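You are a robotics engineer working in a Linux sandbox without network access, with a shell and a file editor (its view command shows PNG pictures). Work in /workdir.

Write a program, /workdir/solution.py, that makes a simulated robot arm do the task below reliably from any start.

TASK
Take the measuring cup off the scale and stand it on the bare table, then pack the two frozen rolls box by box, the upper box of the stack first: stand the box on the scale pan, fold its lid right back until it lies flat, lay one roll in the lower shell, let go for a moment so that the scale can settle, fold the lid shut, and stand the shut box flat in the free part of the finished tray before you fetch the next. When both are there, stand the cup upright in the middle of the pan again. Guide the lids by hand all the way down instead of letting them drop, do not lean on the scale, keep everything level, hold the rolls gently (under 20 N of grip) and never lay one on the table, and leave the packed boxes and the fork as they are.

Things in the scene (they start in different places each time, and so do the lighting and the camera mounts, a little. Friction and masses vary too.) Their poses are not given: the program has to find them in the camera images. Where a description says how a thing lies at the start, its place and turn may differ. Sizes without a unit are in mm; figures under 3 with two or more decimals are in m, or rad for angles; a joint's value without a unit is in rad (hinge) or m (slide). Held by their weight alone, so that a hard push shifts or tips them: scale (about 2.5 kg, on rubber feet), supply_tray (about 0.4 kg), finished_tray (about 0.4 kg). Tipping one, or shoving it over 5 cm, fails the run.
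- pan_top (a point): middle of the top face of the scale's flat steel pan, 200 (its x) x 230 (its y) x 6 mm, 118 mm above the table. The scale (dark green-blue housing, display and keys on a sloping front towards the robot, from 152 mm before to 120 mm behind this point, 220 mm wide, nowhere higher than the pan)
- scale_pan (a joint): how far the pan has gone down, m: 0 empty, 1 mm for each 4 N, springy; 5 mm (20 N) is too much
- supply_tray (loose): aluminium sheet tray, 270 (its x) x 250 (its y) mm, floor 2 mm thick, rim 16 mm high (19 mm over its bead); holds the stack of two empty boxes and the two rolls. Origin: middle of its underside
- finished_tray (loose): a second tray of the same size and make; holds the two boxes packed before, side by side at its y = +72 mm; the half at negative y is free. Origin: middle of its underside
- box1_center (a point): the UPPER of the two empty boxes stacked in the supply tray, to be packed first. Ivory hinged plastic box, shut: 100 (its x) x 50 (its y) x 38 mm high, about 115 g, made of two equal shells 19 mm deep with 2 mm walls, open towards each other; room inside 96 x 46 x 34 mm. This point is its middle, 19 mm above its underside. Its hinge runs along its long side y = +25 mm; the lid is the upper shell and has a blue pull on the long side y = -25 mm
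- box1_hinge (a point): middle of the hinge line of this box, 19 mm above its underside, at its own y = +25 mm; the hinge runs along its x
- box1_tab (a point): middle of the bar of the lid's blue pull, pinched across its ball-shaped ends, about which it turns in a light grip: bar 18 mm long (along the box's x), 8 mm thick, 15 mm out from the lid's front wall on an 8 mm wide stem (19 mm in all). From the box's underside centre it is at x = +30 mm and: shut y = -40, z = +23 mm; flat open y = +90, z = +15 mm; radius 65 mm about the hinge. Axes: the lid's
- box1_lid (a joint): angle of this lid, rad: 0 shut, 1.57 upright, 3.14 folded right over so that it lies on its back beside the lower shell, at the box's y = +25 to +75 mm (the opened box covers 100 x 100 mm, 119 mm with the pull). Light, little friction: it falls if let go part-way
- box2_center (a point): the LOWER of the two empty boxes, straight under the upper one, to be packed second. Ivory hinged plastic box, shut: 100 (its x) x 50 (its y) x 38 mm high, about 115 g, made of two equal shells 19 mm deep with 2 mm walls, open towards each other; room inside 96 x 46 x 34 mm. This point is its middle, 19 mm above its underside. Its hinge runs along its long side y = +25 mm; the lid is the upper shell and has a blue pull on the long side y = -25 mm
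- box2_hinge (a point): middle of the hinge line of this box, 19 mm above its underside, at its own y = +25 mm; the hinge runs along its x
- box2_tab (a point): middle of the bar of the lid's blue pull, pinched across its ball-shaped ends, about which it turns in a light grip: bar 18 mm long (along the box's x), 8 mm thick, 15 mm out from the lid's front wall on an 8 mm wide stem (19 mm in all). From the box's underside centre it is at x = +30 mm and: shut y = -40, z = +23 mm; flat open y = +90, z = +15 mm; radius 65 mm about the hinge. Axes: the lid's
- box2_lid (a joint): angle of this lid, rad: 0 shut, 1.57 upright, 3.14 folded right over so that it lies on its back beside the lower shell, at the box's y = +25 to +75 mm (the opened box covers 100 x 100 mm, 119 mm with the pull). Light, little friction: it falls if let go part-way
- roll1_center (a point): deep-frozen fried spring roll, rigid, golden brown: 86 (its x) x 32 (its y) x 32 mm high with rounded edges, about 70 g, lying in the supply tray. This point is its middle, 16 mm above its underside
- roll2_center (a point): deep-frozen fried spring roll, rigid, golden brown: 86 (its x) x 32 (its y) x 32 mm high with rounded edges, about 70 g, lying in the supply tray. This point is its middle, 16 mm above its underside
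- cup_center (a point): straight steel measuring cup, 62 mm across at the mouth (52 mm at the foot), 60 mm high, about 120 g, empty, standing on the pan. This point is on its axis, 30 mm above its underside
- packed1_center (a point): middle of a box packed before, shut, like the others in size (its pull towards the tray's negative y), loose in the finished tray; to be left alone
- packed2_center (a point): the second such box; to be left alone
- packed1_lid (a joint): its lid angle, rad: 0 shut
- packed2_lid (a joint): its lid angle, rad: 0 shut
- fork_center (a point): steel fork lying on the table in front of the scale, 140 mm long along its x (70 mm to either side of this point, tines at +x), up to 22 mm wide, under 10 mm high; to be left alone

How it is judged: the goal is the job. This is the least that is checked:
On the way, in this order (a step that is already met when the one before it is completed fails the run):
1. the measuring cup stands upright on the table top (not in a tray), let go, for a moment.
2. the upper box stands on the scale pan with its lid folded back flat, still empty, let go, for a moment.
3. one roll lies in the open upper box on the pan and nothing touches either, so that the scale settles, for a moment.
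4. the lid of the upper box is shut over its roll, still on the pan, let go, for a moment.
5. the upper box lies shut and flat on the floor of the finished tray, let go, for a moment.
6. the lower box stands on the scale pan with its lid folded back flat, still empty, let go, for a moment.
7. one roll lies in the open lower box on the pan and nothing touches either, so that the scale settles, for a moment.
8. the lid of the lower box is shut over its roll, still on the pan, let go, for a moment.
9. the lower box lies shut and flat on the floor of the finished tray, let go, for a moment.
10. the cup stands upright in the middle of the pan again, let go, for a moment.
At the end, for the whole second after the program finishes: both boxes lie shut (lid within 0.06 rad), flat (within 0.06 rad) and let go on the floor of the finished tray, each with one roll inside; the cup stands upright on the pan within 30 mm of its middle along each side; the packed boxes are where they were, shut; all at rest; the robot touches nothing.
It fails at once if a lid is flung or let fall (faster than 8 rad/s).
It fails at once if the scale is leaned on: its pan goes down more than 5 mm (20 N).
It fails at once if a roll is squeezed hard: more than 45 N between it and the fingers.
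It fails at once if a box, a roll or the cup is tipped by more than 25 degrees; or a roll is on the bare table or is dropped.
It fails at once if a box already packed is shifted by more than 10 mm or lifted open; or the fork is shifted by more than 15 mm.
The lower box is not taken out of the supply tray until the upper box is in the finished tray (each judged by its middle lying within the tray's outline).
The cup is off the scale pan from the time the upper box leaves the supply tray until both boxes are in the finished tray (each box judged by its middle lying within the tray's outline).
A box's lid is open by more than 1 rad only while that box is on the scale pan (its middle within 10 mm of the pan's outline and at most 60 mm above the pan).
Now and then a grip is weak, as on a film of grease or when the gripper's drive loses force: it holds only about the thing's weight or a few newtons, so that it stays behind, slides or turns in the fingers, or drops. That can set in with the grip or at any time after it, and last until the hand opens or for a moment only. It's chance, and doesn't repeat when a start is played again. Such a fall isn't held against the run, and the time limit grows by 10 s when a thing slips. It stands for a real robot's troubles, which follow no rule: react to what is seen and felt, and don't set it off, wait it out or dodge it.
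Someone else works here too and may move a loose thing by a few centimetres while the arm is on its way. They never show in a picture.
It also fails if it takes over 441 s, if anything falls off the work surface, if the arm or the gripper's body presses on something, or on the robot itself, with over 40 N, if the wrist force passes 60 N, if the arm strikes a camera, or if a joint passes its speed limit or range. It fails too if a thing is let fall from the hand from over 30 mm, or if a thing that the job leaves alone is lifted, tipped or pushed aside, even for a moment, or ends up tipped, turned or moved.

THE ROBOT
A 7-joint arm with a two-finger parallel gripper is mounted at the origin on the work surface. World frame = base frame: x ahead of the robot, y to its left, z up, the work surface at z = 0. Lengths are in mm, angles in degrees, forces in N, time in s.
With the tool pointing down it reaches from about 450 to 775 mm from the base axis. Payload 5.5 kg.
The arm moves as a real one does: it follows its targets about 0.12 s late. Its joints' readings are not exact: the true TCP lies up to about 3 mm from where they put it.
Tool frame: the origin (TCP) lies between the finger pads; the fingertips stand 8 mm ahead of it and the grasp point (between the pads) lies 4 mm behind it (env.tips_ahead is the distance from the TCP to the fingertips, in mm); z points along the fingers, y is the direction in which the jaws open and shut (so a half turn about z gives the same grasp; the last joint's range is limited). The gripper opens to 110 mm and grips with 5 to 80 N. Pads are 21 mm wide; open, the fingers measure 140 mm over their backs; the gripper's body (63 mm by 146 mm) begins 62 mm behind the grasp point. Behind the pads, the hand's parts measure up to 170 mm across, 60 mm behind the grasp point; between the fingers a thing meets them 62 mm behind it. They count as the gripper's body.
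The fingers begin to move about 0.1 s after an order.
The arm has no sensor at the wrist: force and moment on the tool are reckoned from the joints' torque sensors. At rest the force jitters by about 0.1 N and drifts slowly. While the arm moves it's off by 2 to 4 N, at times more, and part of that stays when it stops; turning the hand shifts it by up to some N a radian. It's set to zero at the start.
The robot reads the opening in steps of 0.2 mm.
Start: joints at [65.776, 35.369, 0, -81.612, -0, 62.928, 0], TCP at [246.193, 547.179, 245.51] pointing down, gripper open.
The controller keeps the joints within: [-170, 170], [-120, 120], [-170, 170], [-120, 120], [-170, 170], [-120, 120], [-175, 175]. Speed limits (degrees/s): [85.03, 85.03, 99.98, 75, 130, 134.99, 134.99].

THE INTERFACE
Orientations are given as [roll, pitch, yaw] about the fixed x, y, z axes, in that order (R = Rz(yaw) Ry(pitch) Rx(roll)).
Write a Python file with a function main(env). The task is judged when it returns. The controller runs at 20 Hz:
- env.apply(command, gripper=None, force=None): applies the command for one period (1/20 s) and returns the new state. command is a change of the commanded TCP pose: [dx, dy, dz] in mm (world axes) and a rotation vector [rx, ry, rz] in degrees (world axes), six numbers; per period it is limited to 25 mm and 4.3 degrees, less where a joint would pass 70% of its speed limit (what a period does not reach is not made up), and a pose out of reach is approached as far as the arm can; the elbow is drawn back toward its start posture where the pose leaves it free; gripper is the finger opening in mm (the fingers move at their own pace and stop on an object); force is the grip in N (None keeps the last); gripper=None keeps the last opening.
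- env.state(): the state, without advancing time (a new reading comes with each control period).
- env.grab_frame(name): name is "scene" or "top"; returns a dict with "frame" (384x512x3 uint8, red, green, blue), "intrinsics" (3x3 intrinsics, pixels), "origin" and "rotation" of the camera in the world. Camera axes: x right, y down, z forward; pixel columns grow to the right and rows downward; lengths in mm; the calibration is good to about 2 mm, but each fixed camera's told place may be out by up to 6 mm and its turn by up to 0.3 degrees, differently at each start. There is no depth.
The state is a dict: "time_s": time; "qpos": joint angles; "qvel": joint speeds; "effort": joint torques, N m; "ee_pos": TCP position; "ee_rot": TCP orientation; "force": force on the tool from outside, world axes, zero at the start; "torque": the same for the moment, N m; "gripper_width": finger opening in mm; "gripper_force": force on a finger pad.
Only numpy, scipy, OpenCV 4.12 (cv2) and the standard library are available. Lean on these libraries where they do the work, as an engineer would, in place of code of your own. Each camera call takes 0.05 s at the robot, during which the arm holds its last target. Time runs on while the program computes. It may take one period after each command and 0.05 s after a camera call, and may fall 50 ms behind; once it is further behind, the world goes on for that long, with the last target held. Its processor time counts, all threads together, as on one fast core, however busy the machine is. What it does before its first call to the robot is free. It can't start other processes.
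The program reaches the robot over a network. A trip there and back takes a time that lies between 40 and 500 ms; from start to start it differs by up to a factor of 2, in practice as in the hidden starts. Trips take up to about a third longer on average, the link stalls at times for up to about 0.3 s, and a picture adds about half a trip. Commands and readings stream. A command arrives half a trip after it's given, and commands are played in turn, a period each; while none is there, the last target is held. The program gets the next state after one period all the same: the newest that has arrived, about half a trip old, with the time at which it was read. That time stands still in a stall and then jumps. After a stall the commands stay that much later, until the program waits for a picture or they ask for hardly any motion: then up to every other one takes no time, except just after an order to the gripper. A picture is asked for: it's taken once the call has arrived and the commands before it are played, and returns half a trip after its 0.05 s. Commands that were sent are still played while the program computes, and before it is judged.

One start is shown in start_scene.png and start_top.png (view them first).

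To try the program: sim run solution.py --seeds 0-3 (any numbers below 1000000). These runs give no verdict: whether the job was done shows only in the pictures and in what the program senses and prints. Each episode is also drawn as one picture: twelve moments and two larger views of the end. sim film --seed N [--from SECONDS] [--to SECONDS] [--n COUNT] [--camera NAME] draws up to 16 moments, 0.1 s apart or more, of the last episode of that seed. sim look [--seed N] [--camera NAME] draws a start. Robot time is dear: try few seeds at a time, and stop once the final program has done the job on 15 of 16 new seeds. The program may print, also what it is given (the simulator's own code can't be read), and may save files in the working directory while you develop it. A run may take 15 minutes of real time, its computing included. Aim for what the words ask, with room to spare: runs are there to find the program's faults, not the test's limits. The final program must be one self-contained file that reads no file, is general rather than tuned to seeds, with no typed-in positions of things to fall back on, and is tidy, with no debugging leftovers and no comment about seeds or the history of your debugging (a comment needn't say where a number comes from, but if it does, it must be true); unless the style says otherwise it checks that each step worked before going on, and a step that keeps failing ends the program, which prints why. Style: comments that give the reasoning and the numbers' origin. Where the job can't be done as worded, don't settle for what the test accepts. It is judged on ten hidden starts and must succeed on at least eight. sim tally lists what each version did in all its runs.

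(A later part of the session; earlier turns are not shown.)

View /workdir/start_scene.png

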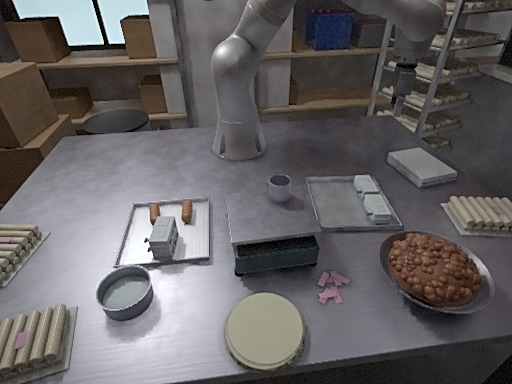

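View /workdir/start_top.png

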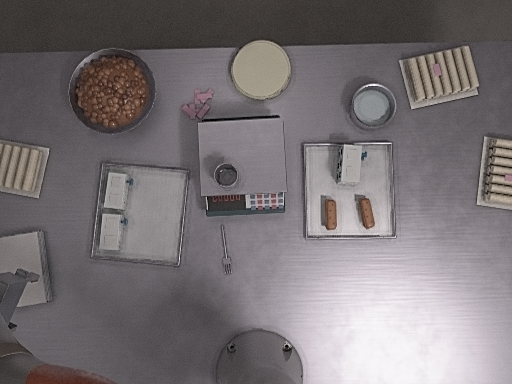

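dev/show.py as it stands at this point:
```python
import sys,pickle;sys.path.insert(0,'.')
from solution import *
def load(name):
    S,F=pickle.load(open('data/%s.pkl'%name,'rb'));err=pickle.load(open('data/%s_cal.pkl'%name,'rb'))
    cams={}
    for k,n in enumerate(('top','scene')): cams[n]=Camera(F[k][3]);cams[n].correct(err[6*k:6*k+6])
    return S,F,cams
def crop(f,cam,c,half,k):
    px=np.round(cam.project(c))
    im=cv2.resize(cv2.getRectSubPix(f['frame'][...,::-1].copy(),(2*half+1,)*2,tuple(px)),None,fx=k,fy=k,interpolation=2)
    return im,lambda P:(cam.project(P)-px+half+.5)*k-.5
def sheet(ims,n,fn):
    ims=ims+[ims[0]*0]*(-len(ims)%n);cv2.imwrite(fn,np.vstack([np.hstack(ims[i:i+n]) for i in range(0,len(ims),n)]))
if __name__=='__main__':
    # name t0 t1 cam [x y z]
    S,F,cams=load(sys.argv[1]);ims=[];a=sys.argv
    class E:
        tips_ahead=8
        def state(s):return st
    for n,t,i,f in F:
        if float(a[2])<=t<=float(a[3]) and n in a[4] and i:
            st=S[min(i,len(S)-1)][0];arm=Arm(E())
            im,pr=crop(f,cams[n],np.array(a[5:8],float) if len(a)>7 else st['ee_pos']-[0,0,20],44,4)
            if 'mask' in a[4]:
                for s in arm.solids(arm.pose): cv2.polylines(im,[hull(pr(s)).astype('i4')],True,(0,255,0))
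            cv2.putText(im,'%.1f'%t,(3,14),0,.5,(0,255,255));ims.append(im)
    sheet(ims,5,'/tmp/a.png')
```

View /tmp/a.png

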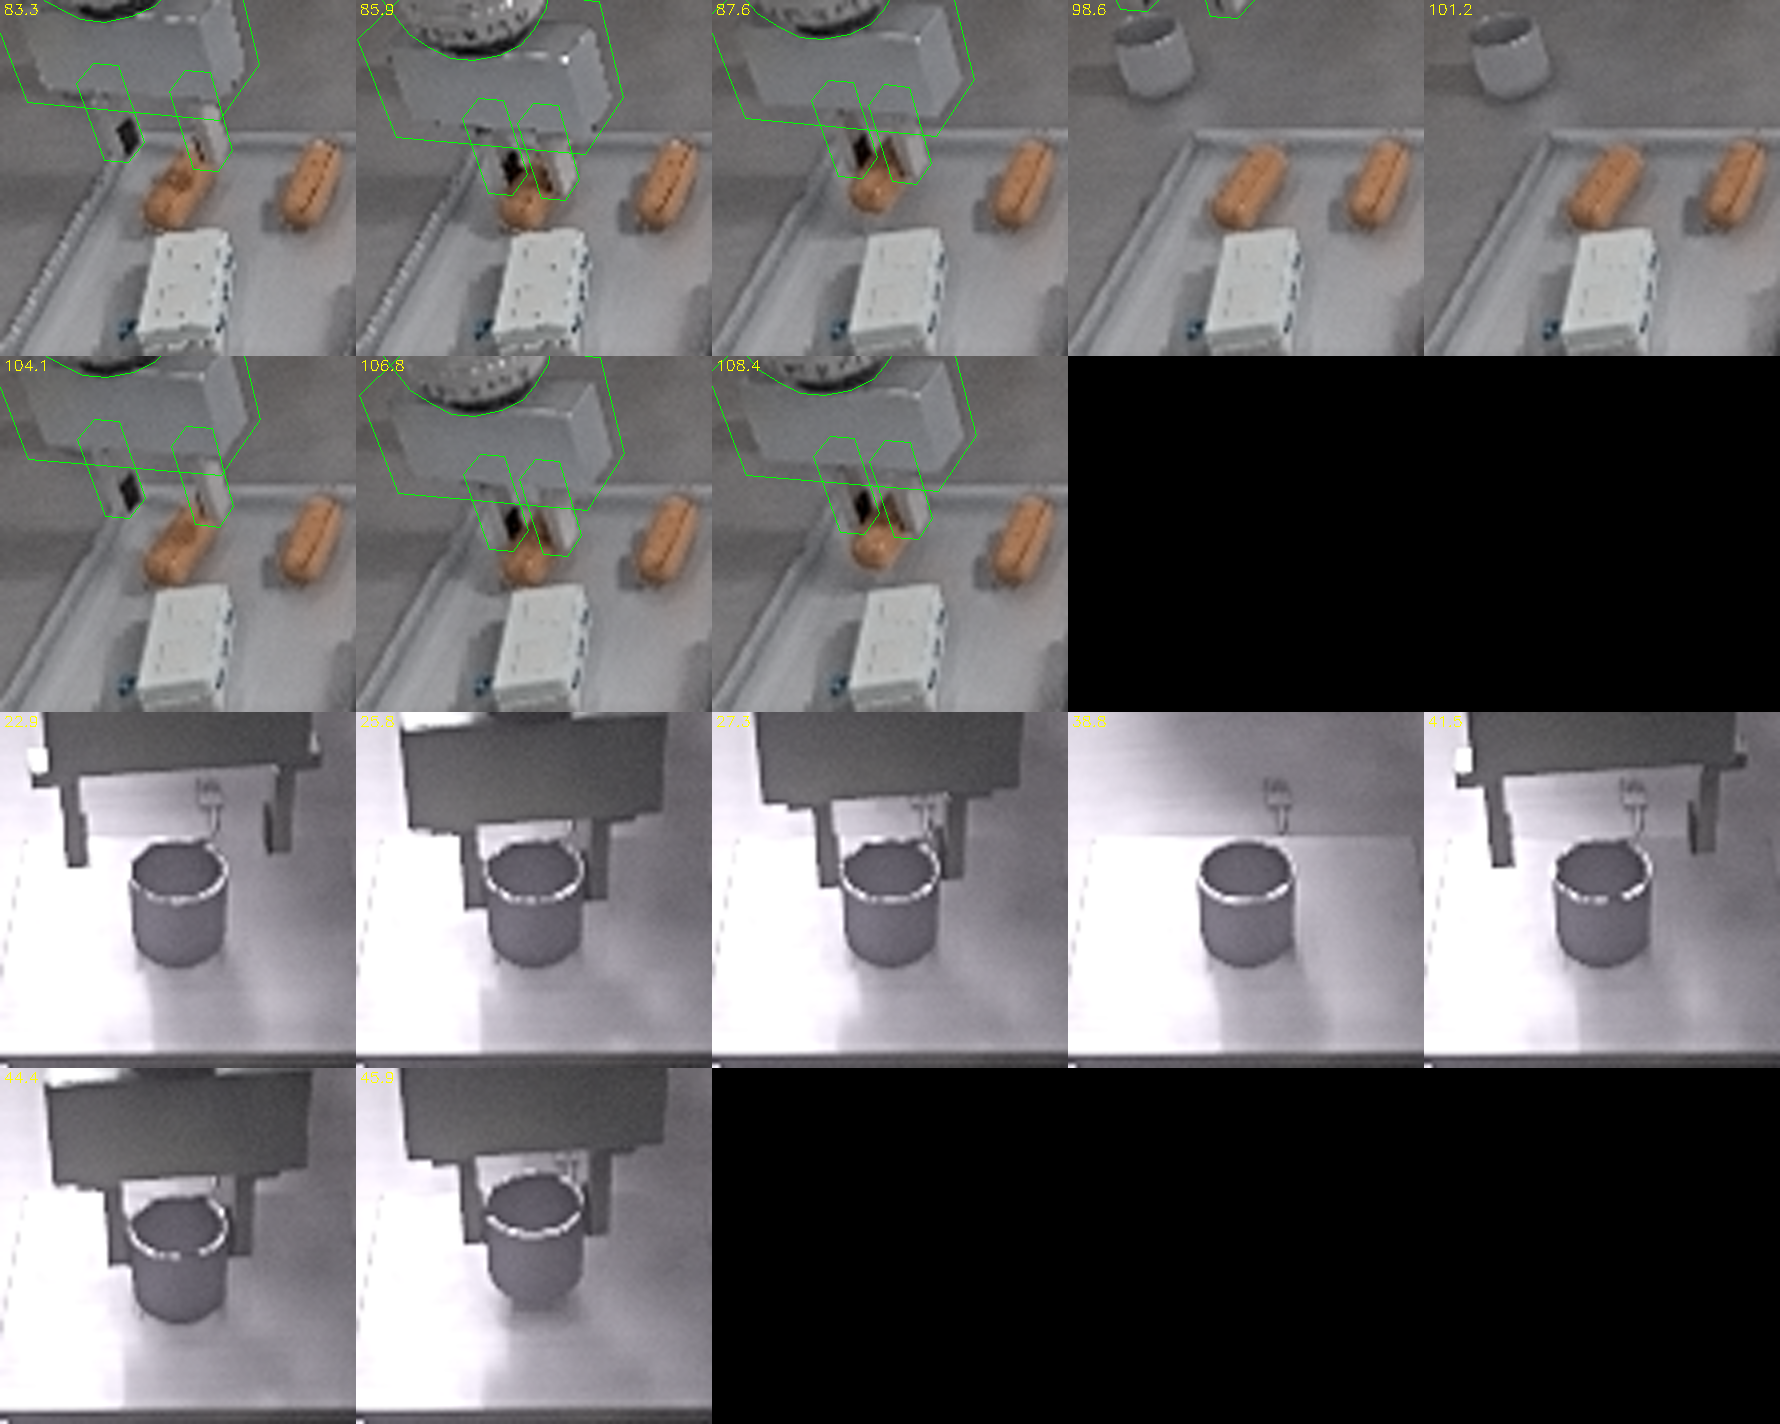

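```bash
cd /workdir; cat > dev/t4.py <<'E'
import sys;sys.path.insert(0,'dev')
from show import *
cases=[('r88360009',(255.1,-495.1),100),('r41170669',(242.5,-411),100),('r10458055',(255.9,-497),80),('r73852216',(149.4,-456.8),80),('r88133671',(240.6,-414),110)]
def body(cam,pose,foot,zf):
    dx,dy,_=cam.origin-pose[:3];f=pose._replace(yaw=np.degrees(np.arctan2(dy,dx)))
    pts=np.array([[0,-30,58],*circle(foot,zf,12)[[9,10,11,0,1,2,3]],[0,30,58]]);e=pieces(pts,20)
    n=round(60/20);return f.world(e[:-n])
for name,xy,t0 in cases:
    S,F,cams=load(name);n,t,i,f=[x for x in F if x[0]=='scene' and x[1]>t0][0]
    v=View(cams['scene'],f['frame']);p=Pose(*xy,0,0);sh=grid(50,1.5);far=np.hypot(*(sh/[1.5,1]).T)>10
    a=CUP.score(v,p,sh);out=[]
    def rep(s):k=s.argmax();return '%.2f/%.2f %s'%(s[~far].max(),s[far].max(),sh[k])
    out.append(rep(a))
    for foot,zf in((26,0),(27,3)):
        b=Shape(body(cams['scene'],p,foot,zf)).score(v,Pose(0,0,0,0),sh);out+=[rep(b),rep((a*16+b*12)/28)]
    print(out)
E
python3 dev/t4.py
```

```text
['1.64/0.97 [0.  1.5]', '1.64/1.47 [-7.5  0. ]', '1.61/0.98 [-1.5  0. ]', '1.67/1.43 [-4.5  1.5]', '1.65/0.94 [0.  1.5]']
['2.17/1.52 [3. 3.]', '1.24/1.19 [-4.5 -3. ]', '1.63/1.30 [0.  1.5]', '1.27/1.13 [-3. -3.]', '1.71/1.24 [1.5 3. ]']
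['0.97/1.81 [-34.5  27. ]', '0.90/1.09 [-15.  -22.5]', '0.79/1.20 [-36.   37.5]', '0.92/1.10 [-12. -21.]', '0.75/1.20 [-36.   37.5]']
['0.30/1.99 [-49.5 -18. ]', '0.84/1.00 [-3. 30.]', '0.49/1.31 [-51. -18.]', '0.83/1.02 [ 1.5 31.5]', '0.50/1.32 [-51. -18.]']
['2.68/1.81 [0.  1.5]', '1.97/1.96 [9.  4.5]', '2.31/1.76 [1.5 1.5]', '1.98/1.97 [12.  6.]', '2.27/1.77 [1.5 1.5]']
```

```bash
cd /workdir; python3 dev/show.py r73852216 236 247 scene 149 -456 50; cp /tmp/a.png /tmp/b.png;  python3 dev/show.py r88360009 249 260 scene 255 -495 50; python3 -c "
import cv2,numpy as np
cv2.imwrite('/tmp/a.png',np.vstack([cv2.imread('/tmp/b.png'),cv2.imread('/tmp/a.png')]))"
```

View /tmp/a.png

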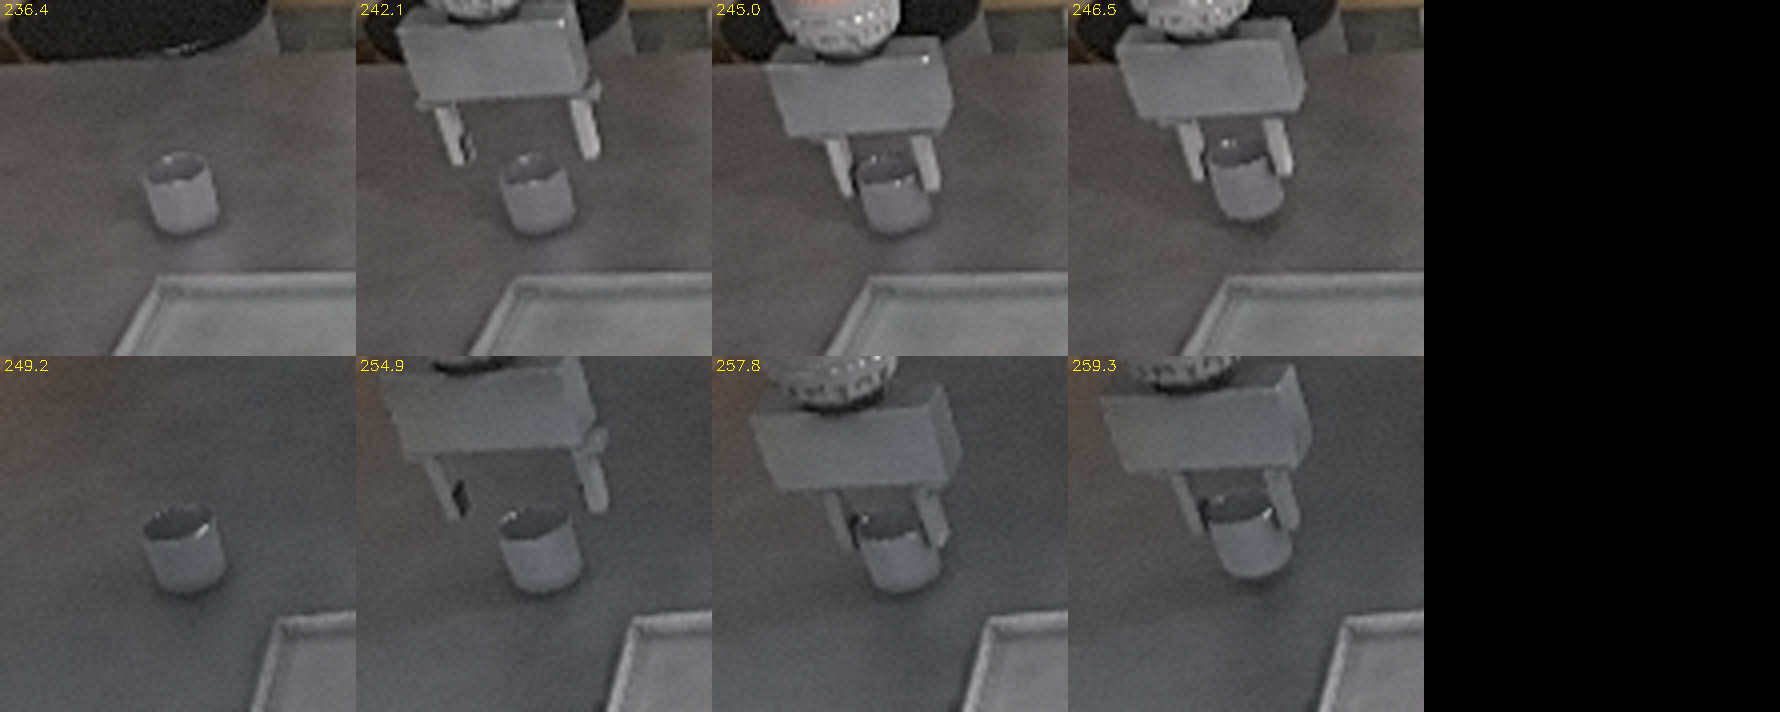

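```bash
cd /workdir; grep -B1 'lid open\|lid shut' /tmp/o1.txt | grep '   lid ' | cut -c1-160; cat > dev/t5.py <<'E'
import sys;sys.path.insert(0,'dev')
from show import *
ims=[]
for name,ts in(('r88360009',(22.6,25.7,27.5,254.9,257.8,259.3)),('r41170669',(8.3,11,12.5,21.4,24,25.5)),('r88133671',(9,11.9,13.4,255.1,258,259.6))):
    S,F,cams=load(name)
    for k,t0 in enumerate(ts):
        n,t,i,f=min([x for x in F if x[0]=='scene'],key=lambda x:abs(x[1]-t0))
        p=np.array(S[0][0]['ee_pos'])+S[i-1][1][:3]
        p[2]-=38+9.6+(36 if k%3==0 else 0)
        im,pr=crop(f,cams['scene'],p+[0,0,35],20,7)
        for c in (circle(31,60,24),circle(26,0,24),[[0,0,60],[0,0,0]]):
            for q in pr(p+c): cv2.circle(im,tuple(q.round().astype(int)),1,(0,255,0),-1)
        ims.append(im)
sheet(ims,6,'/tmp/a.png')
E
python3 dev/t5.py
```

View /tmp/a.png

```text
     70.6 s     lid ['(640.3, 40.2, 118.0; 6.4 deg) 1.83', '(649.7, -8.4, 118.0; 6.3 deg) 3.13'] was (649.7, -8.1, 118.0; 6.4 deg)
    105.6 s     lid ['(649.7, -7.5, 118.0; 6.1 deg) 3.28', '(700.0, -65.3, 118.0; 5.6 deg) 1.41'] was (649.7, -8.7, 118.0; 5.6 deg)
     78.5 s     lid ['(681.8, 8.6, 118.0; -4.5 deg) 2.03', '(681.5, -41.4, 118.0; -5.8 deg) 3.75'] was (684.0, -40.3, 118.0; -4.2 deg)
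     77.1 s     lid ['(668.6, -30.6, 118.0; 2.7 deg) 2.01', '(671.7, -30.6, 118.0; 0.9 deg) 3.75'] was (673.1, -29.8, 118.0; 1.3 deg)
    116.8 s     lid ['(671.4, -29.5, 118.0; 1.4 deg) 3.77', '(675.6, -30.3, 118.0; 1.1 deg) 1.43'] was (672.2, -30.6, 118.0; 0.6 deg)
    175.6 s     lid ['(669.1, -29.4, 118.0; 2.1 deg) 2.14', '(672.5, -29.9, 118.0; 0.1 deg) 3.80'] was (673.9, -29.4, 118.0; 1.0 deg)
    213.9 s     lid ['(671.6, -29.1, 118.0; 1.0 deg) 3.74', '(675.8, -29.9, 118.0; 1.5 deg) 1.42'] was (673.0, -29.9, 118.0; 0.5 deg)
     93.7 s     lid ['(656.6, 21.6, 118.0; -4.7 deg) 1.99', '(655.8, -27.5, 118.0; -6.2 deg) 3.10'] was (655.8, -25.9, 118.0; -5.3 deg)
    131.6 s     lid ['(656.6, -25.9, 118.0; -5.6 deg) 3.04', '(656.3, -76.7, 118.0; -6.0 deg) 1.36'] was (655.8, -27.0, 118.0; -6.2 deg)
    190.0 s     lid ['(652.3, -27.8, 118.0; -5.6 deg) 2.05', '(656.4, -28.7, 118.0; -5.7 deg) 3.16'] was (655.9, -27.6, 118.0; -5.6 deg)
    226.6 s     lid ['(656.7, -27.3, 118.0; -5.9 deg) 2.99', '(657.0, -78.4, 118.0; -5.0 deg) 1.43'] was (656.1, -28.4, 118.0; -5.9 deg)
```

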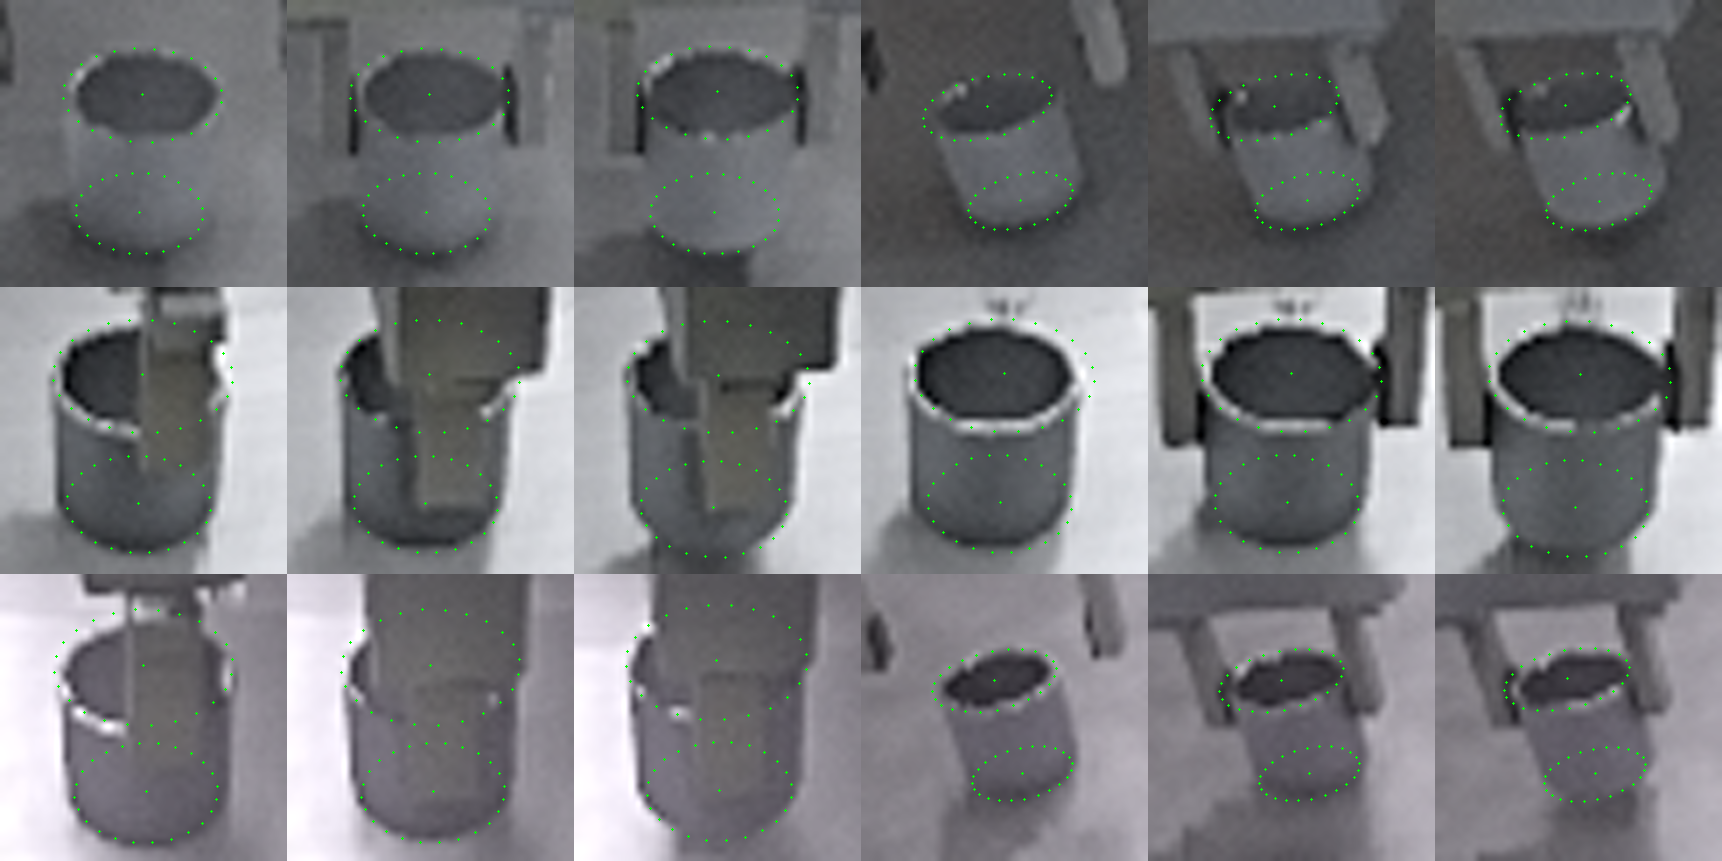

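```bash
cd /workdir; cat > dev/t6.py <<'E'
import sys;sys.path.insert(0,'dev')
from show import *
ims=[]
for name in sys.argv[1:]:
    S,F,cams=load(name);F=[x for x in F if x[0]=='scene' and x[2]]
    for a,b in zip(F,F[1:]):
        st=S[a[2]-1][0]
        if 14<st['gripper_width']<20 and st['gripper_force']>2:
            p=st['ee_pos'];op=p[2]<141;c=p+[-20,-55 if op else 35,0]
            A,B=[crop(x[3],cams['scene'],c,28,3)[0] for x in(a,b)]
            ims.append(np.vstack([A,B,np.clip(128+2*(A.astype(int)-B),0,255).astype('u1')]))
sheet(ims,10,'/tmp/a.png')
E
python3 dev/t6.py r88360009 r41170669 r10458055 r73852216 r88133671
```

View /tmp/a.png

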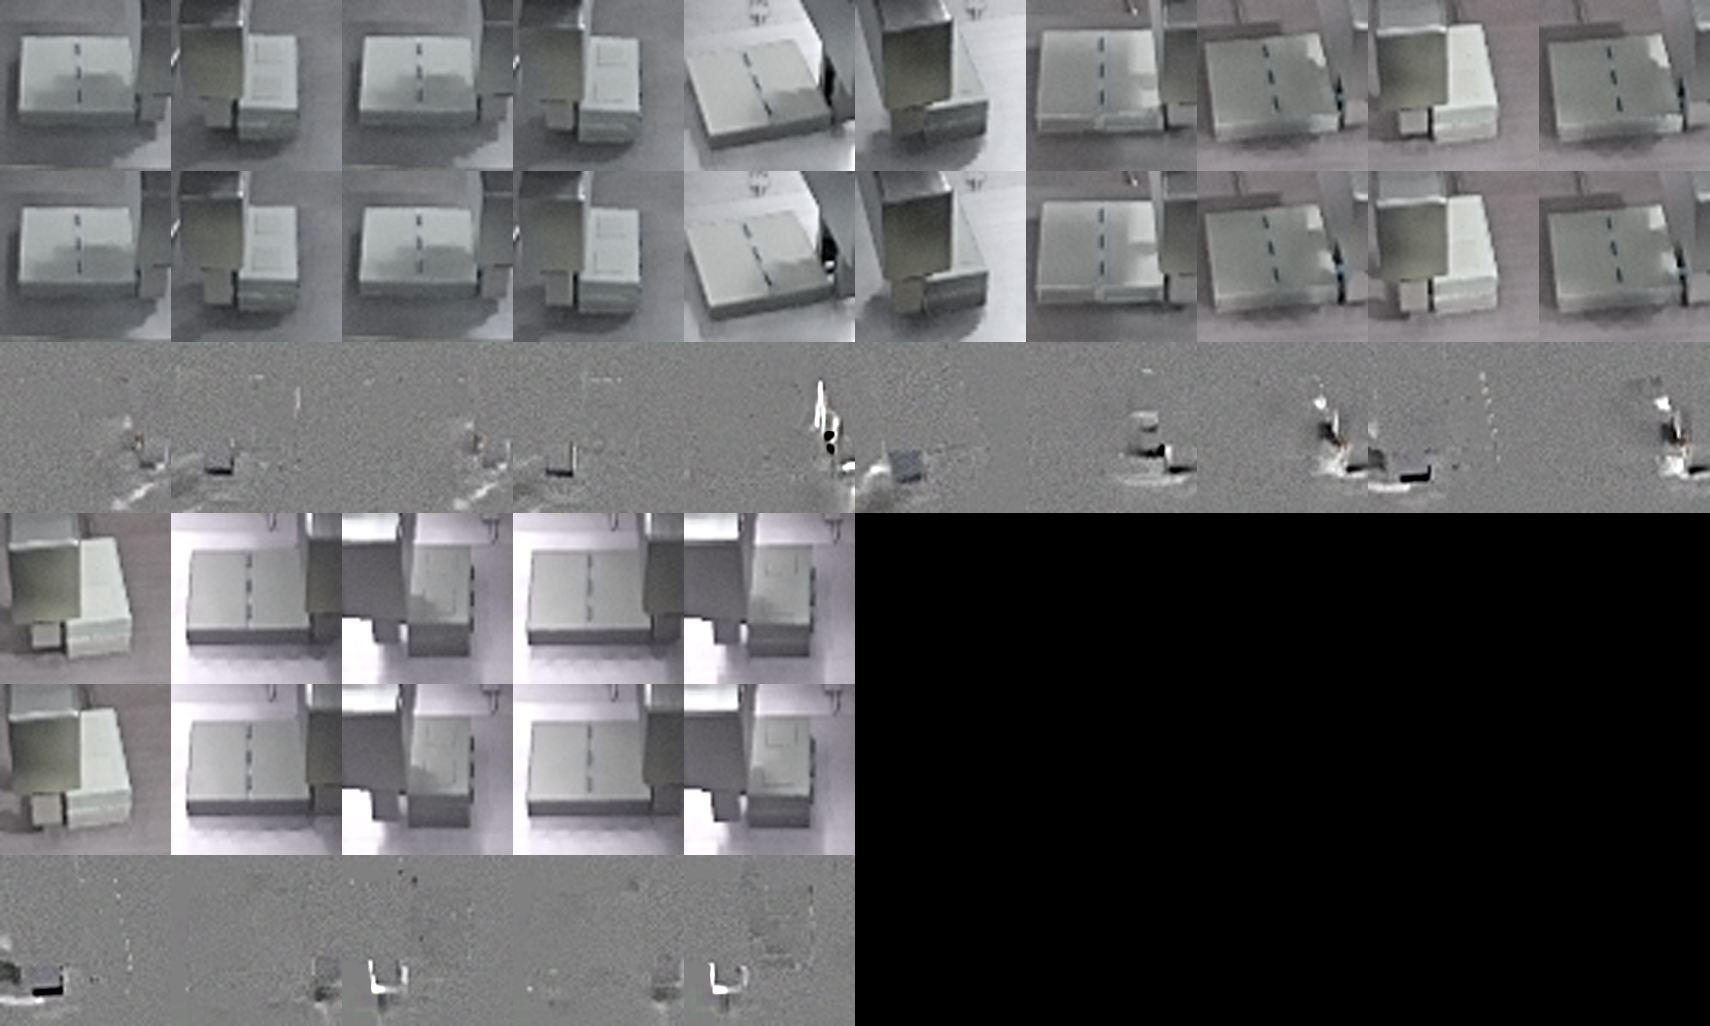

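```bash
cd /workdir; sim tally; sed -n '/^class Job/,$p' solution.py
```

```text
version 1, dev/cap.py: 2 runs, on seeds 0-1; peak wrist force 0 N, highest fall 0 mm, largest shift of a thing to be left alone 0 mm
version 2, dev/cap.py: 14 runs, on seeds 2-15; peak wrist force 0 N, highest fall 0 mm, largest shift of a thing to be left alone 0 mm
version 3, dev/e1.py: 1 runs, on seeds 3; peak wrist force 11 N, highest fall 0 mm, largest shift of a thing to be left alone 0 mm
version 4, dev/logged.py: 1 runs, on seeds 0; peak wrist force 21 N, highest fall 0 mm, largest shift of a thing to be left alone 0 mm
version 5, dev/logged.py: 1 runs, on seeds 0; peak wrist force 11 N, highest fall 3 mm, largest shift of a thing to be left alone 0 mm
version 6, dev/logged.py: 4 runs, on seeds 1-4; peak wrist force 14 N, highest fall 2 mm, largest shift of a thing to be left alone 0 mm
The program as it stands hasn't run.
class Job:
    def __init__(self, env):
        self.env, self.arm = env, Arm(env)
        shots = [env.grab_frame(name) for name in ("top", "scene")]
        self.cameras = dict(zip(("top", "scene"), map(Camera, shots)))
        self.calibration = Calibration(list(self.cameras.values()))
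        self.held = None  # the thing in the hand, and the hand's pose in its frame
        self.lost_at = []  # where the hand was when the last try lost its load
        self.last_look = (None, None)
        self.survey([View(camera, shot["frame"]) for camera, shot in zip(self.cameras.values(), shots)])

    def say(self, text):
        print("%5.1f s  %s" % (self.arm.state["time_s"], text))

    # ----- what is where -----

    def survey(self, views):
        """Find everything in the first pictures and bring the two cameras into agreement."""
        top, scene = views

        def in_each(shape, guess):
            pose = fit(shape, [top], guess, 4.0, 1.0)[0]
            return pose, fit(shape, [scene], pose, 18.0, 0.0)[0]

        def pan_evidence(poses):
            # A tray's corner can pass for the pan, but it has no dark housing under its far edge.
            rear = np.column_stack([np.full(9, SCALE_BACK), np.linspace(-80.0, 80.0, 9), np.full(9, -PAN_Z / 2)])
            face = np.column_stack([grid(80.0, 20.0), np.zeros(81)])
            housing, steel = (np.median(scene.sample(scene.grey, poses[1].world(p))) + 1.0 for p in (rear, face))
            edges = sum(PAN.score(view, pose, View.NO_SHIFT)[0] for view, pose in zip(views, poses))
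            return edges + np.clip(2.0 * np.log(steel / housing), 0.0, 1.0)

        pan = max((in_each(PAN, p) for p in find_rectangles(top, PAN_HALF, PAN_Z, 5)), key=pan_evidence)
        trays = []
        for rough in find_rectangles(top, TRAY_HALF, TRAY.height, 6):
            if len(trays) < 2 and all(rough.distance(other[0]) > 220.0 for other in [pan, *trays]):
                trays.append(in_each(TRAY, rough._replace(z=0.0)))
        rolls = find_rolls(top)
        trays.sort(key=lambda t: sum(t[0].covers(r, TRAY_HALF) for r in rolls))
        rolls = [r for r in rolls if trays and trays[-1][0].covers(r, TRAY_HALF)]
        if len(trays) < 2 or len(rolls) != 2:
            raise Failure("cannot find the two trays and the two rolls")

        # Thick, shiny rims give only a rough agreement, but enough to look for the rest in both views.
        self.calibration.tie(pan, PAN.height, 5.0)
        for tray in trays:
            self.calibration.tie(tray, TRAY.height, 8.0)
        self.calibration.solve()
        self.pan = fit(PAN, views, pan[0], 10.0, 1.0)[0]
        self.finished, self.supply = (fit(TRAY, [top], t[0], 10.0, 1.0)[0] for t in trays)
        self.rolls = [new_roll(fit(ROLL, [top], r, 10.0, 2.0)[0]) for r in rolls]

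        def find(name, shape, guess, reach, turn):
            pose, score = fit(shape, views, guess, reach, turn)
            if score < 0.8 * shape.least:  # the cameras do not quite agree yet
                raise Failure("cannot find the %s" % name)
            self.tie(shape, pose, views)
            return pose

        self.cup = new_cup(find("cup", CUP, self.pan, PAN_HALF[0], 0.0))
        stack = find("empty boxes", SHUT_BOX, self.supply.shifted(z=TRAY_FLOOR + BOX_HEIGHT), 100.0, 30.0)
        self.boxes = [new_box("upper box", stack), new_box("lower box", stack.shifted(z=-BOX_HEIGHT))]
        # Two 100 mm boxes end to end in a 270 mm tray lie within 25 mm of x = +-60.
        self.packed = [new_box("packed box", find("packed boxes", SHUT_BOX, self.finished.shifted(x, PACKED_Y, TRAY_FLOOR), 25.0, 10.0))
                       for x in (-60.0, 60.0)]
        self.recalibrate()

    @property
    def things(self):
        return [self.cup, *self.boxes, *self.packed, *self.rolls]

    def tie(self, shape, pose, views):
        self.calibration.tie([fit(shape, [view], pose, 7.0, 2.0)[0] for view in views], shape.height, 1.0)

    def recalibrate(self):
        """Correct the cameras, and carry every known pose along with the top camera's correction."""
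        top = self.cameras["top"]
        before = copy.copy(top)
        self.calibration.solve()

        def carried(pose):
            return Pose(*top.on_plane(before.project(pose[:3]), pose.z), pose.yaw)

        self.pan, self.supply, self.finished = map(carried, (self.pan, self.supply, self.finished))
        for thing in self.things:
            thing.pose = carried(thing.pose)

    def learn_from(self, thing, hand, views):
        """A thing the hand has just set down lies midway between the jaws: a mark for both cameras.

        Tells whether it was seen there; more than the cameras' worst error means that it has moved.
        """
        seen = [fit(thing.shape, [view], thing.pose, 7.0, 0.0 if thing.shape is CUP else 2.0) for view in views]
        self.say("   anchor %s" % [(np.round(hand.local(p[:3])[:2], 1), round(s, 2)) for p, s in seen])
        if any(abs(hand.local(pose[:3])[1]) > 13.0 or score < thing.shape.least for pose, score in seen):
            return False
        for view, (pose, _) in zip(views, seen):
            self.calibration.anchor(view.camera, pose, thing.shape.height, hand, hand.rotation[:2, 1], 0.4)
        self.calibration.tie([pose for pose, _ in seen], thing.shape.height, 0.7)
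        self.recalibrate()
        thing.pose = self.spot(thing, views, thing.pose, 2.5, 1.0)[0]
        return True

    @property
    def scale_solid(self):
        return self.pan.world(block(PAN_HALF, -PAN_Z, 0.0))

    def is_clear(self, solids, but):
        """Whether upright solids keep off the scale, the trays' rims and all things but one."""
        rims = [tray.world(np.concatenate([block((2.0, 2.0), 0.0, TRAY_RIM) + end for end in side]))
                for tray in (self.supply, self.finished) for side in pieces(corners(TRAY_HALF), 300.0)]
        others = [self.scale_solid, *rims, *(thing.solid() for thing in self.things if thing is not but)]
        return not any(solid[:, 2].min() < other[:, 2].max() and overlap(solid, other)
                       for solid in solids for other in others)

    def bare_spot(self, top):
        """The emptiest bit of table in reach, clear of the trays, the scale and the fork's place before it."""
        taken = [hull(t.world(corners(TRAY_HALF))) for t in (self.supply, self.finished)]
        taken.append(hull(self.pan.world(corners((300.0, 170.0)) - [180.0, 0.0, 0.0])))
        clutter = np.linalg.norm(cv2.GaussianBlur(top.maps["grey edges"], (0, 0), 1.0), axis=2)
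        patch = np.pad(grid(80.0, 4.0), ((0, 0), (0, 1)))
        options = []
        for radius in (480.0, 520.0, 560.0):
            for angle in np.radians(np.arange(-72.0, 73.0, 3.0)):
                spot = Pose(radius * np.cos(angle), radius * np.sin(angle), 0.0, 0.0)
                points = spot.world(patch)
                if min(gap(t, [spot]) for t in taken) > 100.0 and top.sample(top.maps["clear"], points).min() > 0.99:
                    # Among equally bare spots, one near the supply tray saves the arm a trip.
                    options.append((top.sample(clutter, points).max() + spot.distance(self.supply) / 200.0, spot))
        if not options:
            raise Failure("no bare table for the cup")
        return min(options)[1]

    # ----- looking -----

    def look(self, *names):
        """Pictures, blank where the arm is."""
        self.arm.wait(0.25)  # the arm follows 0.12 s late
        solids = self.arm.solids(self.arm.target)
        return [View(self.cameras[name], self.env.grab_frame(name)["frame"]).without(*solids) for name in names]

    def stand_back(self, *places, radius=90.0):
        """Swing the arm just far enough for the top camera to see round the places; both cameras' views."""
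        top, here = self.cameras["top"], self.arm.target
        regions = [top.project(p.world(circle(radius, 20.0))) for p in places]
        bearing = np.degrees(np.arctan2(here.y, here.x))
        options = [Pose(500.0 * np.cos(np.radians(a)), 500.0 * np.sin(np.radians(a)), FREE_HEIGHT, here.yaw)
                   for a in sorted(np.arange(-80.0, 81.0, 5.0), key=lambda a: abs(a - bearing))]
        for pose in (here, *options):
            if not any(overlap(top.project(solid), region) for solid in self.arm.solids(pose) for region in regions):
                break
        if pose is not here:
            self.arm.travel(pose, FREE_HEIGHT)
        if self.last_look[0] != self.arm.periods:
            views = self.look("top", "scene")
            self.last_look = (self.arm.periods, views)
        return self.last_look[1]

    def unhidden(self, thing, view, z):
        """The view, blank also where the scale or a box hides a thing at a lower level behind it."""
        if z > PAN_Z - 10.0:
            return view
        return view.without(self.scale_solid, *(box.solid() for box in self.boxes if thing.shape is ROLL))

    def spot(self, thing, views, guess, reach, turn):
        views = [self.unhidden(thing, view, guess.z) for view in views]
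        return fit(thing.shape, views, guess, reach, 0.0 if thing.shape is CUP else turn)

    def in_sight(self, thing, view):
        return thing.shape.share_seen(self.unhidden(thing, view, thing.pose.z), thing.pose) > 0.3

    def still_there(self, thing, view):
        """Whether one view bears out a thing's pose: no place nearby fits clearly better."""
        near, near_score = self.spot(thing, [view], thing.pose, 2.5, 2.0)
        best, best_score = self.spot(thing, [view], thing.pose, 50.0, 15.0)
        self.say("   there? %s near %s %.2f best %s %.2f seen %.2f" % (thing.name, np.round(np.subtract(near, thing.pose), 1), near_score, np.round(np.subtract(best, thing.pose), 1), best_score, thing.shape.share_seen(self.unhidden(thing, view, thing.pose.z), thing.pose)))
        if best.distance(thing.pose) < 8.0:
            return True
        return near_score > best_score - 0.2 and near_score > 0.6 * thing.shape.least

    def locate(self, thing, *also_in_view):
        """Look from a distance for a thing: about its last place or, failing that, where it may have fallen."""
        near = [thing.pose, *(p for p in self.lost_at if p.distance(thing.pose) > 10.0)]
        views = self.stand_back(*near, *also_in_view)
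        pose, score = self.spot(thing, views, thing.pose, 55.0, 25.0)
        if len(near) > 1 or score < thing.shape.least:
            twins = [t.solid() for t in self.things if t is not thing and t.shape is thing.shape]
            rest = [view.without(*twins) for view in views]
            levels = [TRAY_FLOOR, PAN_Z] + ([TRAY_FLOOR + BOX_HEIGHT, PAN_Z + SHELL_DEPTH] if thing.shape is ROLL else [])
            fits = [self.spot(thing, rest, near[-1]._replace(z=z, yaw=thing.pose.yaw), 110.0, 50.0) for z in levels]
            pose, score = max([(pose, score + 0.1), *fits], key=lambda f: f[1])
        self.say("   locate %s %s %.2f was %s" % (thing.name, pose, score, thing.pose))
        if score < thing.shape.least:
            raise Mishap("cannot see the %s standing level anywhere near" % thing.name)
        thing.pose, self.lost_at = pose._replace(z=self.floor_under(pose, thing)), []
        return views

    def floor_under(self, pose, thing):
        """Pictures cannot tell a 2 mm floor from what it stands on, but the place can."""
        if pose.z <= TRAY_FLOOR:
            return TRAY_FLOOR if any(t.covers(pose, TRAY_HALF) for t in (self.supply, self.finished)) else 0.0
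        if pose.z == PAN_Z and thing.shape is ROLL and any(
                b.shape is OPEN_BOX and b.pose.shifted(y=HINGE[1]).covers(pose, (50.0, 50.0)) for b in self.boxes):
            return PAN_Z + WALL
        return pose.z

    def read_lid(self, box, *also_in_view):
        """Look from a distance at the box on the pan: its pose, and whether it is open or shut."""
        views = self.stand_back(box.pose.shifted(y=HINGE[1]), *also_in_view, radius=95.0)
        fits = {shape: fit(shape, views, box.pose, 55.0, 25.0) for shape in (SHUT_BOX, OPEN_BOX)}
        self.say("   lid %s was %s" % (["%s %.2f" % f for f in fits.values()], box.pose))
        shape = max(fits, key=lambda s: fits[s][1] - s.least)
        if fits[shape][1] < shape.least:
            raise Mishap("cannot make out the box on the pan")
        box.shape, box.pose = shape, fits[shape][0]
        return views

    # ----- handling -----

    def attempt(self, title, action, *args):
        """Run a step until it has worked; each step starts with a fresh look."""
        arm = self.arm
        for _ in range(TRIES):
            try:
                action(*args)
                return self.say(title)
            except Mishap as mishap:
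                self.say("(%s) %s" % (title, mishap))
            if self.held and arm.held_width:  # still in the hand: back to where it came from
                try:
                    self.carry(self.held[0].pose)
                    self.set_down(self.held[0].pose)
                except Mishap as mishap:
                    self.say("(%s) %s" % (title, mishap))
            if self.held:
                self.held, self.lost_at = None, [arm.pose._replace(z=PAN_Z / 2)]
            arm.release(12.0)
            arm.move(arm.target._replace(z=max(arm.target.z, FREE_HEIGHT)), speed=150.0)
        raise Failure("'%s' failed %d times" % (title, TRIES))

    def approach(self, thing, grasp, opening, tight=False):
        """Hover just above a thing, make sure that nobody has moved it, and go down round it."""
        arm = self.arm
        arm.set_opening(opening)
        arm.travel(grasp._replace(z=thing.hover_z), FREE_HEIGHT)
        if not self.still_there(thing, *self.look("scene")):
            supposed = thing.pose
            if thing.shape is OPEN_BOX:
                self.read_lid(thing)
            else:
                self.locate(thing)
            if thing.pose.distance(supposed) > 4.0 or abs(thing.pose.yaw - supposed.yaw) > 4.0:
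                raise Mishap("the %s has moved" % thing.name)
            arm.travel(grasp._replace(z=thing.hover_z), FREE_HEIGHT)
        if not tight:
            arm.move(grasp, speed=80.0, ramp=0.3)
        elif arm.feel_down(grasp.z, 1.2 if thing.pose.z < PAN_Z else 2.5, lambda: arm.pad_force > 0.3):
            raise Mishap("no room for the fingers beside the %s" % thing.name)

    def pick(self, thing, turns=(0.0, 90.0)):
        """Take a thing across its width or, if the hand has no room there, across its length."""
        arm, options = self.arm, []
        for turn in turns:
            hold = Pose(0.0, 0.0, thing.tips, -turn if thing.pose.yaw + turn > 110.0 else turn)
            grasp, width = thing.pose.shifted(*hold), 2.0 * thing.half[0 if turn else 1]
            body = grasp.world(block(np.add(BODY_HALF, 5.0), FINGER_LENGTH - 5.0, 160.0))
            for play in (thing.play, 14.0):
                opening = min(width + play, 110.0)
                if self.is_clear([body], thing):
                    tight = not self.is_clear(arm.fingers(grasp, opening, 3.0), thing)
                    options.append((tight, hold, grasp, width, opening))
        if not options:
            raise Failure("the %s lies too close to the scale for the hand" % thing.name)
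        tight, hold, grasp, width, opening = min(options, key=lambda option: option[0])
        self.approach(thing, grasp, opening, tight)
        arm.grip(width, GRIP)
        self.say("   grip %.1f %.1f %s %s" % (self.arm.width, self.arm.pad_force, hold, opening))
        self.held = (thing, hold)

        # The force reading is too rough to weigh 1 N, so see whether the thing comes along.
        before, = self.look("scene")
        arm.step()
        if arm.pad_force < 0.8 * GRIP:
            self.held = None
            raise Mishap("the grip on the %s has gone weak" % thing.name)
        arm.move(grasp.shifted(z=TEST_LIFT), speed=40.0, ramp=0.3)
        if thing.pose.z < PAN_Z:
            before = before.without(self.scale_solid)
        rise = rise_between(before, *self.look("scene"), thing.solid(), TEST_LIFT)
        self.say("   rise %.1f" % rise)
        if rise < TEST_LIFT - 6.0 or arm.pad_force < 0.8 * GRIP:
            self.set_down(thing.pose, TEST_LIFT)
            raise Mishap("the %s is not held fast" % thing.name)

    def carry(self, place, clearance=25.0):
        """Bring what is held to just above a place, passing 25 mm over the pan and an open box on it."""
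        thing, hold = self.held
        height = PAN_Z + 25.0 + hold.z + (SHELL_DEPTH if thing.shape is ROLL else 0.0)
        self.arm.travel(place.shifted(*hold).shifted(z=clearance), height, 250.0)

    def set_down(self, place, above=14.0):
        """Lower what is held until it lands, let go and rise clear; returns the hand's pose at the place.

        The last `above` mm are done by feel, in case the thing has slid down in the fingers.
        """
        (thing, hold), arm = self.held, self.arm
        hand = place.shifted(*hold)
        arm.move(hand.shifted(z=above), speed=80.0, ramp=0.3)
        arm.settle()
        history = [arm.push]

        def touched():
            # The force wanders by about 0.7 N in a slow descent, so compare with its recent level.
            history.append(arm.push)
            return min(history[-2:]) > np.median(history[-30:-2] or history[:1]) + 2.2

        # The springy pan gives 4 N for each mm of lead; on the table the arm itself gives 27.
        coarse, fine = (2.5, 0.8) if place.z >= PAN_Z else (2.0, 0.45)
        landed = arm.feel_down(hand.z + 1.5, coarse, touched) or arm.feel_down(hand.z - 3.0, fine, touched)
        self.say("   lower %s %.1f push %.1f" % (landed, arm.pose.z - hand.z, arm.push - np.median(history)))
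        arm.step(hand._replace(z=arm.pose.z + 0.3))
        thing.pose, self.held = place, None
        arm.release(12.0)
        arm.move(hand._replace(z=thing.hover_z), speed=120.0, ramp=0.3)
        return hand

    def swing_lid(self, box):
        """Pinch the pull by its ball ends and lead it half a turn round the hinge, from rest to rest.

        The hand does not turn (the pull turns between the pads), so the path depends on nothing
        but the box's heading and ends exactly where the lid comes to lie.
        """
        arm = self.arm
        pull, sense = (PULL_SHUT, -1.0) if box.shape is SHUT_BOX else (PULL_OPEN, 1.0)
        angles = sense * np.pi * (0.5 - 0.5 * np.cos(np.linspace(0.0, np.pi, 100)))  # 5 s, at most 1 rad/s
        points = HINGE + Rotation.from_rotvec(np.outer(angles, [1.0, 0.0, 0.0])).apply(pull - HINGE)
        path = [box.pose.shifted(*point, 90.0).shifted(z=-PULL_DEPTH) for point in points]
        self.approach(box, path[0], PULL_LENGTH + 24.0)
        arm.grip(PULL_LENGTH, PULL_GRIP)
        self.say("   grip %.1f %.1f" % (self.arm.width, self.arm.pad_force))
        for pose in path:
            arm.step(pose)
        arm.wait(0.3)
        self.look("scene")
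        arm.release(14.0)
        self.look("scene")
        arm.move(arm.target._replace(z=box.hover_z), speed=120.0, ramp=0.3)

    # ----- the steps -----

    def gauge_height(self):
        """Touch the pan lightly, away from the cup, to learn the error of the reported height."""
        arm = self.arm
        spot = max((self.pan.shifted(x, y) for x, y, _ in corners((55.0, 70.0))), key=self.cup.pose.distance)
        arm.set_opening(0.0)
        arm.travel(spot._replace(z=PAN_Z + 5.0, yaw=90.0), FREE_HEIGHT)
        arm.settle()
        if not arm.feel_down(PAN_Z - 5.0, 1.0, lambda: arm.pad_force > 0.2):
            raise Mishap("no pan under the fingers")
        error = arm.pose.z + 2.0 * arm.pad_force / PAN_STIFFNESS - PAN_Z  # each finger bears half
        self.say("   z error %.2f" % error)
        arm.tcp_above_tips += error
        arm.target = arm.target.shifted(z=-error)
        arm.move(arm.target._replace(z=FREE_HEIGHT))

    def gauge_cameras(self):
        """Lift the cup with the jaws along x and put it back, so that its x is known in the arm's terms.

        Squeezing alone would not centre it (it tilts rather than slides). The first box does the same for y.
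        """
        if self.lost_at:
            self.locate(self.cup)
        self.pick(self.cup, turns=(90.0,))
        hand = self.set_down(self.cup.pose, 4.0)
        views = self.locate(self.cup, self.supply)
        if not self.learn_from(self.cup, hand, views):
            raise Mishap("the cup is not where the hand left it")
        self.cup_spot = self.bare_spot(views[0])

    def move_cup(self, to_pan):
        cup, place = self.cup, self.pan if to_pan else self.cup_spot

        def arrived():
            self.locate(cup, *([] if to_pan else [self.supply]))
            return abs(cup.pose.z - place.z) < 1.0 and cup.pose.distance(place) < (12.0 if to_pan else 45.0)

        if not arrived():
            self.pick(cup)
            self.carry(place)
            self.set_down(place)
            if not arrived():
                raise Mishap("the cup stands off its place")

    def box_to_pan(self, box):
        place = self.pan.shifted(y=-HINGE[1])  # the opened box is then in the middle
        self.locate(box)
        if box is self.boxes[0] and box.pose.z > BOX_HEIGHT and box.pose.z < PAN_Z:
            self.boxes[1].pose = box.pose.shifted(z=-BOX_HEIGHT)
        if box.pose.z < PAN_Z or not place.covers(box.pose, (35.0, 35.0)):
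            self.pick(box)
            self.carry(place)
            hand = self.set_down(place)
            self.learn_from(box, hand, self.locate(box))
        if box.pose.z < PAN_Z or not place.covers(box.pose, (35.0, 35.0)):
            raise Mishap("the box stands off its place")

    def set_lid(self, box, shape, *next_places):
        self.read_lid(box)
        if box.shape is not shape:
            self.swing_lid(box)
            self.read_lid(box, *next_places)
        if box.shape is not shape:
            raise Mishap("the lid has not followed the hand")

    def roll_is_in(self, roll, box):
        """The shell leaves a roll 5 mm of play lengthwise and 7 sideways; one on the rim lies further out."""
        views = self.read_lid(box)
        pose, score = fit(ROLL, views[:1], box.pose.shifted(z=WALL), 20.0, 20.0)
        x, y, _ = box.pose.local(pose[:3])
        skew = (ROLL_HALF[0] - ROLL.ROUNDING) * np.sin(np.radians(pose.yaw - box.pose.yaw))
        self.say("   roll in box %.1f %.1f skew %.1f score %.2f" % (x, y, skew, score))
        if score > ROLL.least:
            roll.pose = pose
        return score > ROLL.least and abs(x) < 7.0 and abs(y) + abs(skew) < 9.5

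    def lay_roll(self, roll, box):
        self.set_lid(box, OPEN_BOX)
        if self.roll_is_in(roll, box):
            self.lost_at = []
            return
        self.locate(roll)
        self.pick(roll)
        for _ in range(2):
            # A millimetre towards the hinge keeps it clear of the lid's front wall as that swings down.
            place = box.pose.shifted(y=1.0, z=WALL)
            self.carry(place, 42.0)
            if self.still_there(box, self.look("scene")[0].without(roll.solid(place.shifted(z=42.0)))):
                break
            self.read_lid(box)
        place = box.pose.shifted(y=1.0, z=WALL)
        self.carry(place, 42.0) if self.arm.target.distance(place) > 0.1 else None
        self.set_down(place, SHELL_DEPTH)
        if not self.roll_is_in(roll, box):  # looking takes seconds, and the scale settles meanwhile
            raise Mishap("the roll does not lie in the shell")

    def free_slot(self, box):
        """A place in the finished tray's free half with room for the box and the opening fingers."""
        side = 1.0 if box is self.boxes[0] else -1.0
        offsets = sorted(grid(30.0, 5.0), key=np.linalg.norm)
        for x, y in [(s * 62.0 + dx, -45.0 + dy) for s in (side, -side) for dx, dy in offsets]:
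            place = self.finished.shifted(x, y, TRAY_FLOOR)
            hand = place.shifted(z=box.tips)
            room = [place.world(block(np.add(BOX_HALF, 8.0), 1.0, BOX_HEIGHT)), box.solid(place),
                    hand.world(block(np.add(BODY_HALF, 8.0), FINGER_LENGTH, 160.0)), *self.arm.fingers(hand, 62.0, 8.0)]
            if self.arm.reaches(hand) and self.is_clear(room, box):
                return place
        raise Failure("no room in the finished tray")

    def locate_finished(self, box):
        """Look for what lies in the finished tray; the packed boxes mark it better than its shiny rim does."""
        inside = [t for t in (*self.packed, *self.boxes) if t is not box and self.finished.covers(t.pose, TRAY_HALF)]
        for thing in inside:
            self.locate(thing, self.finished)
        first, second = (p.pose for p in self.packed)
        yaw = fit(TRAY, self.last_look[1][:1], self.finished, 50.0, 10.0)[0].yaw
        self.finished = Pose(*(first.xy + second.xy) / 2.0, 0.0, yaw).shifted(y=-PACKED_Y)
        return inside

    def box_to_tray(self, box):
        def arrived():
            self.locate(box, self.finished)
            inside = [self.finished.local(p)[:2] for p in box.solid()]
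            return box.pose.z == TRAY_FLOOR and np.all(np.abs(inside) < TRAY_HALF)

        if arrived():
            return
        neighbours = self.locate_finished(box)
        self.pick(box)
        place = self.free_slot(box)
        self.carry(place, 45.0)
        view = self.look("scene")[0].without(box.solid(place.shifted(z=45.0)))
        if not all([self.still_there(thing, view) for thing in neighbours if self.in_sight(thing, view)]):
            self.locate_finished(box)
            place = self.free_slot(box)
            self.carry(place)
        self.set_down(place)
        if not arrived():
            raise Mishap("the box does not stand in the finished tray")

    def run(self):
        self.attempt("height gauged", self.gauge_height)
        self.attempt("cameras gauged", self.gauge_cameras)
        self.attempt("cup on the table", self.move_cup, False)
        for box, roll in zip(self.boxes, list(self.rolls)):
            self.attempt("%s on the pan" % box.name, self.box_to_pan, box)
            self.attempt("lid open", self.set_lid, box, OPEN_BOX, self.supply)
            self.attempt("roll in the box", self.lay_roll, roll, box)
            self.rolls.remove(roll)
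            self.attempt("lid shut", self.set_lid, box, SHUT_BOX, self.finished)
            self.attempt("%s in the finished tray" % box.name, self.box_to_tray, box)
        self.attempt("cup on the pan", self.move_cup, True)


def main(env):
    try:
        Job(env).run()
    except Failure as failure:
        print("Stopped:", failure)
```

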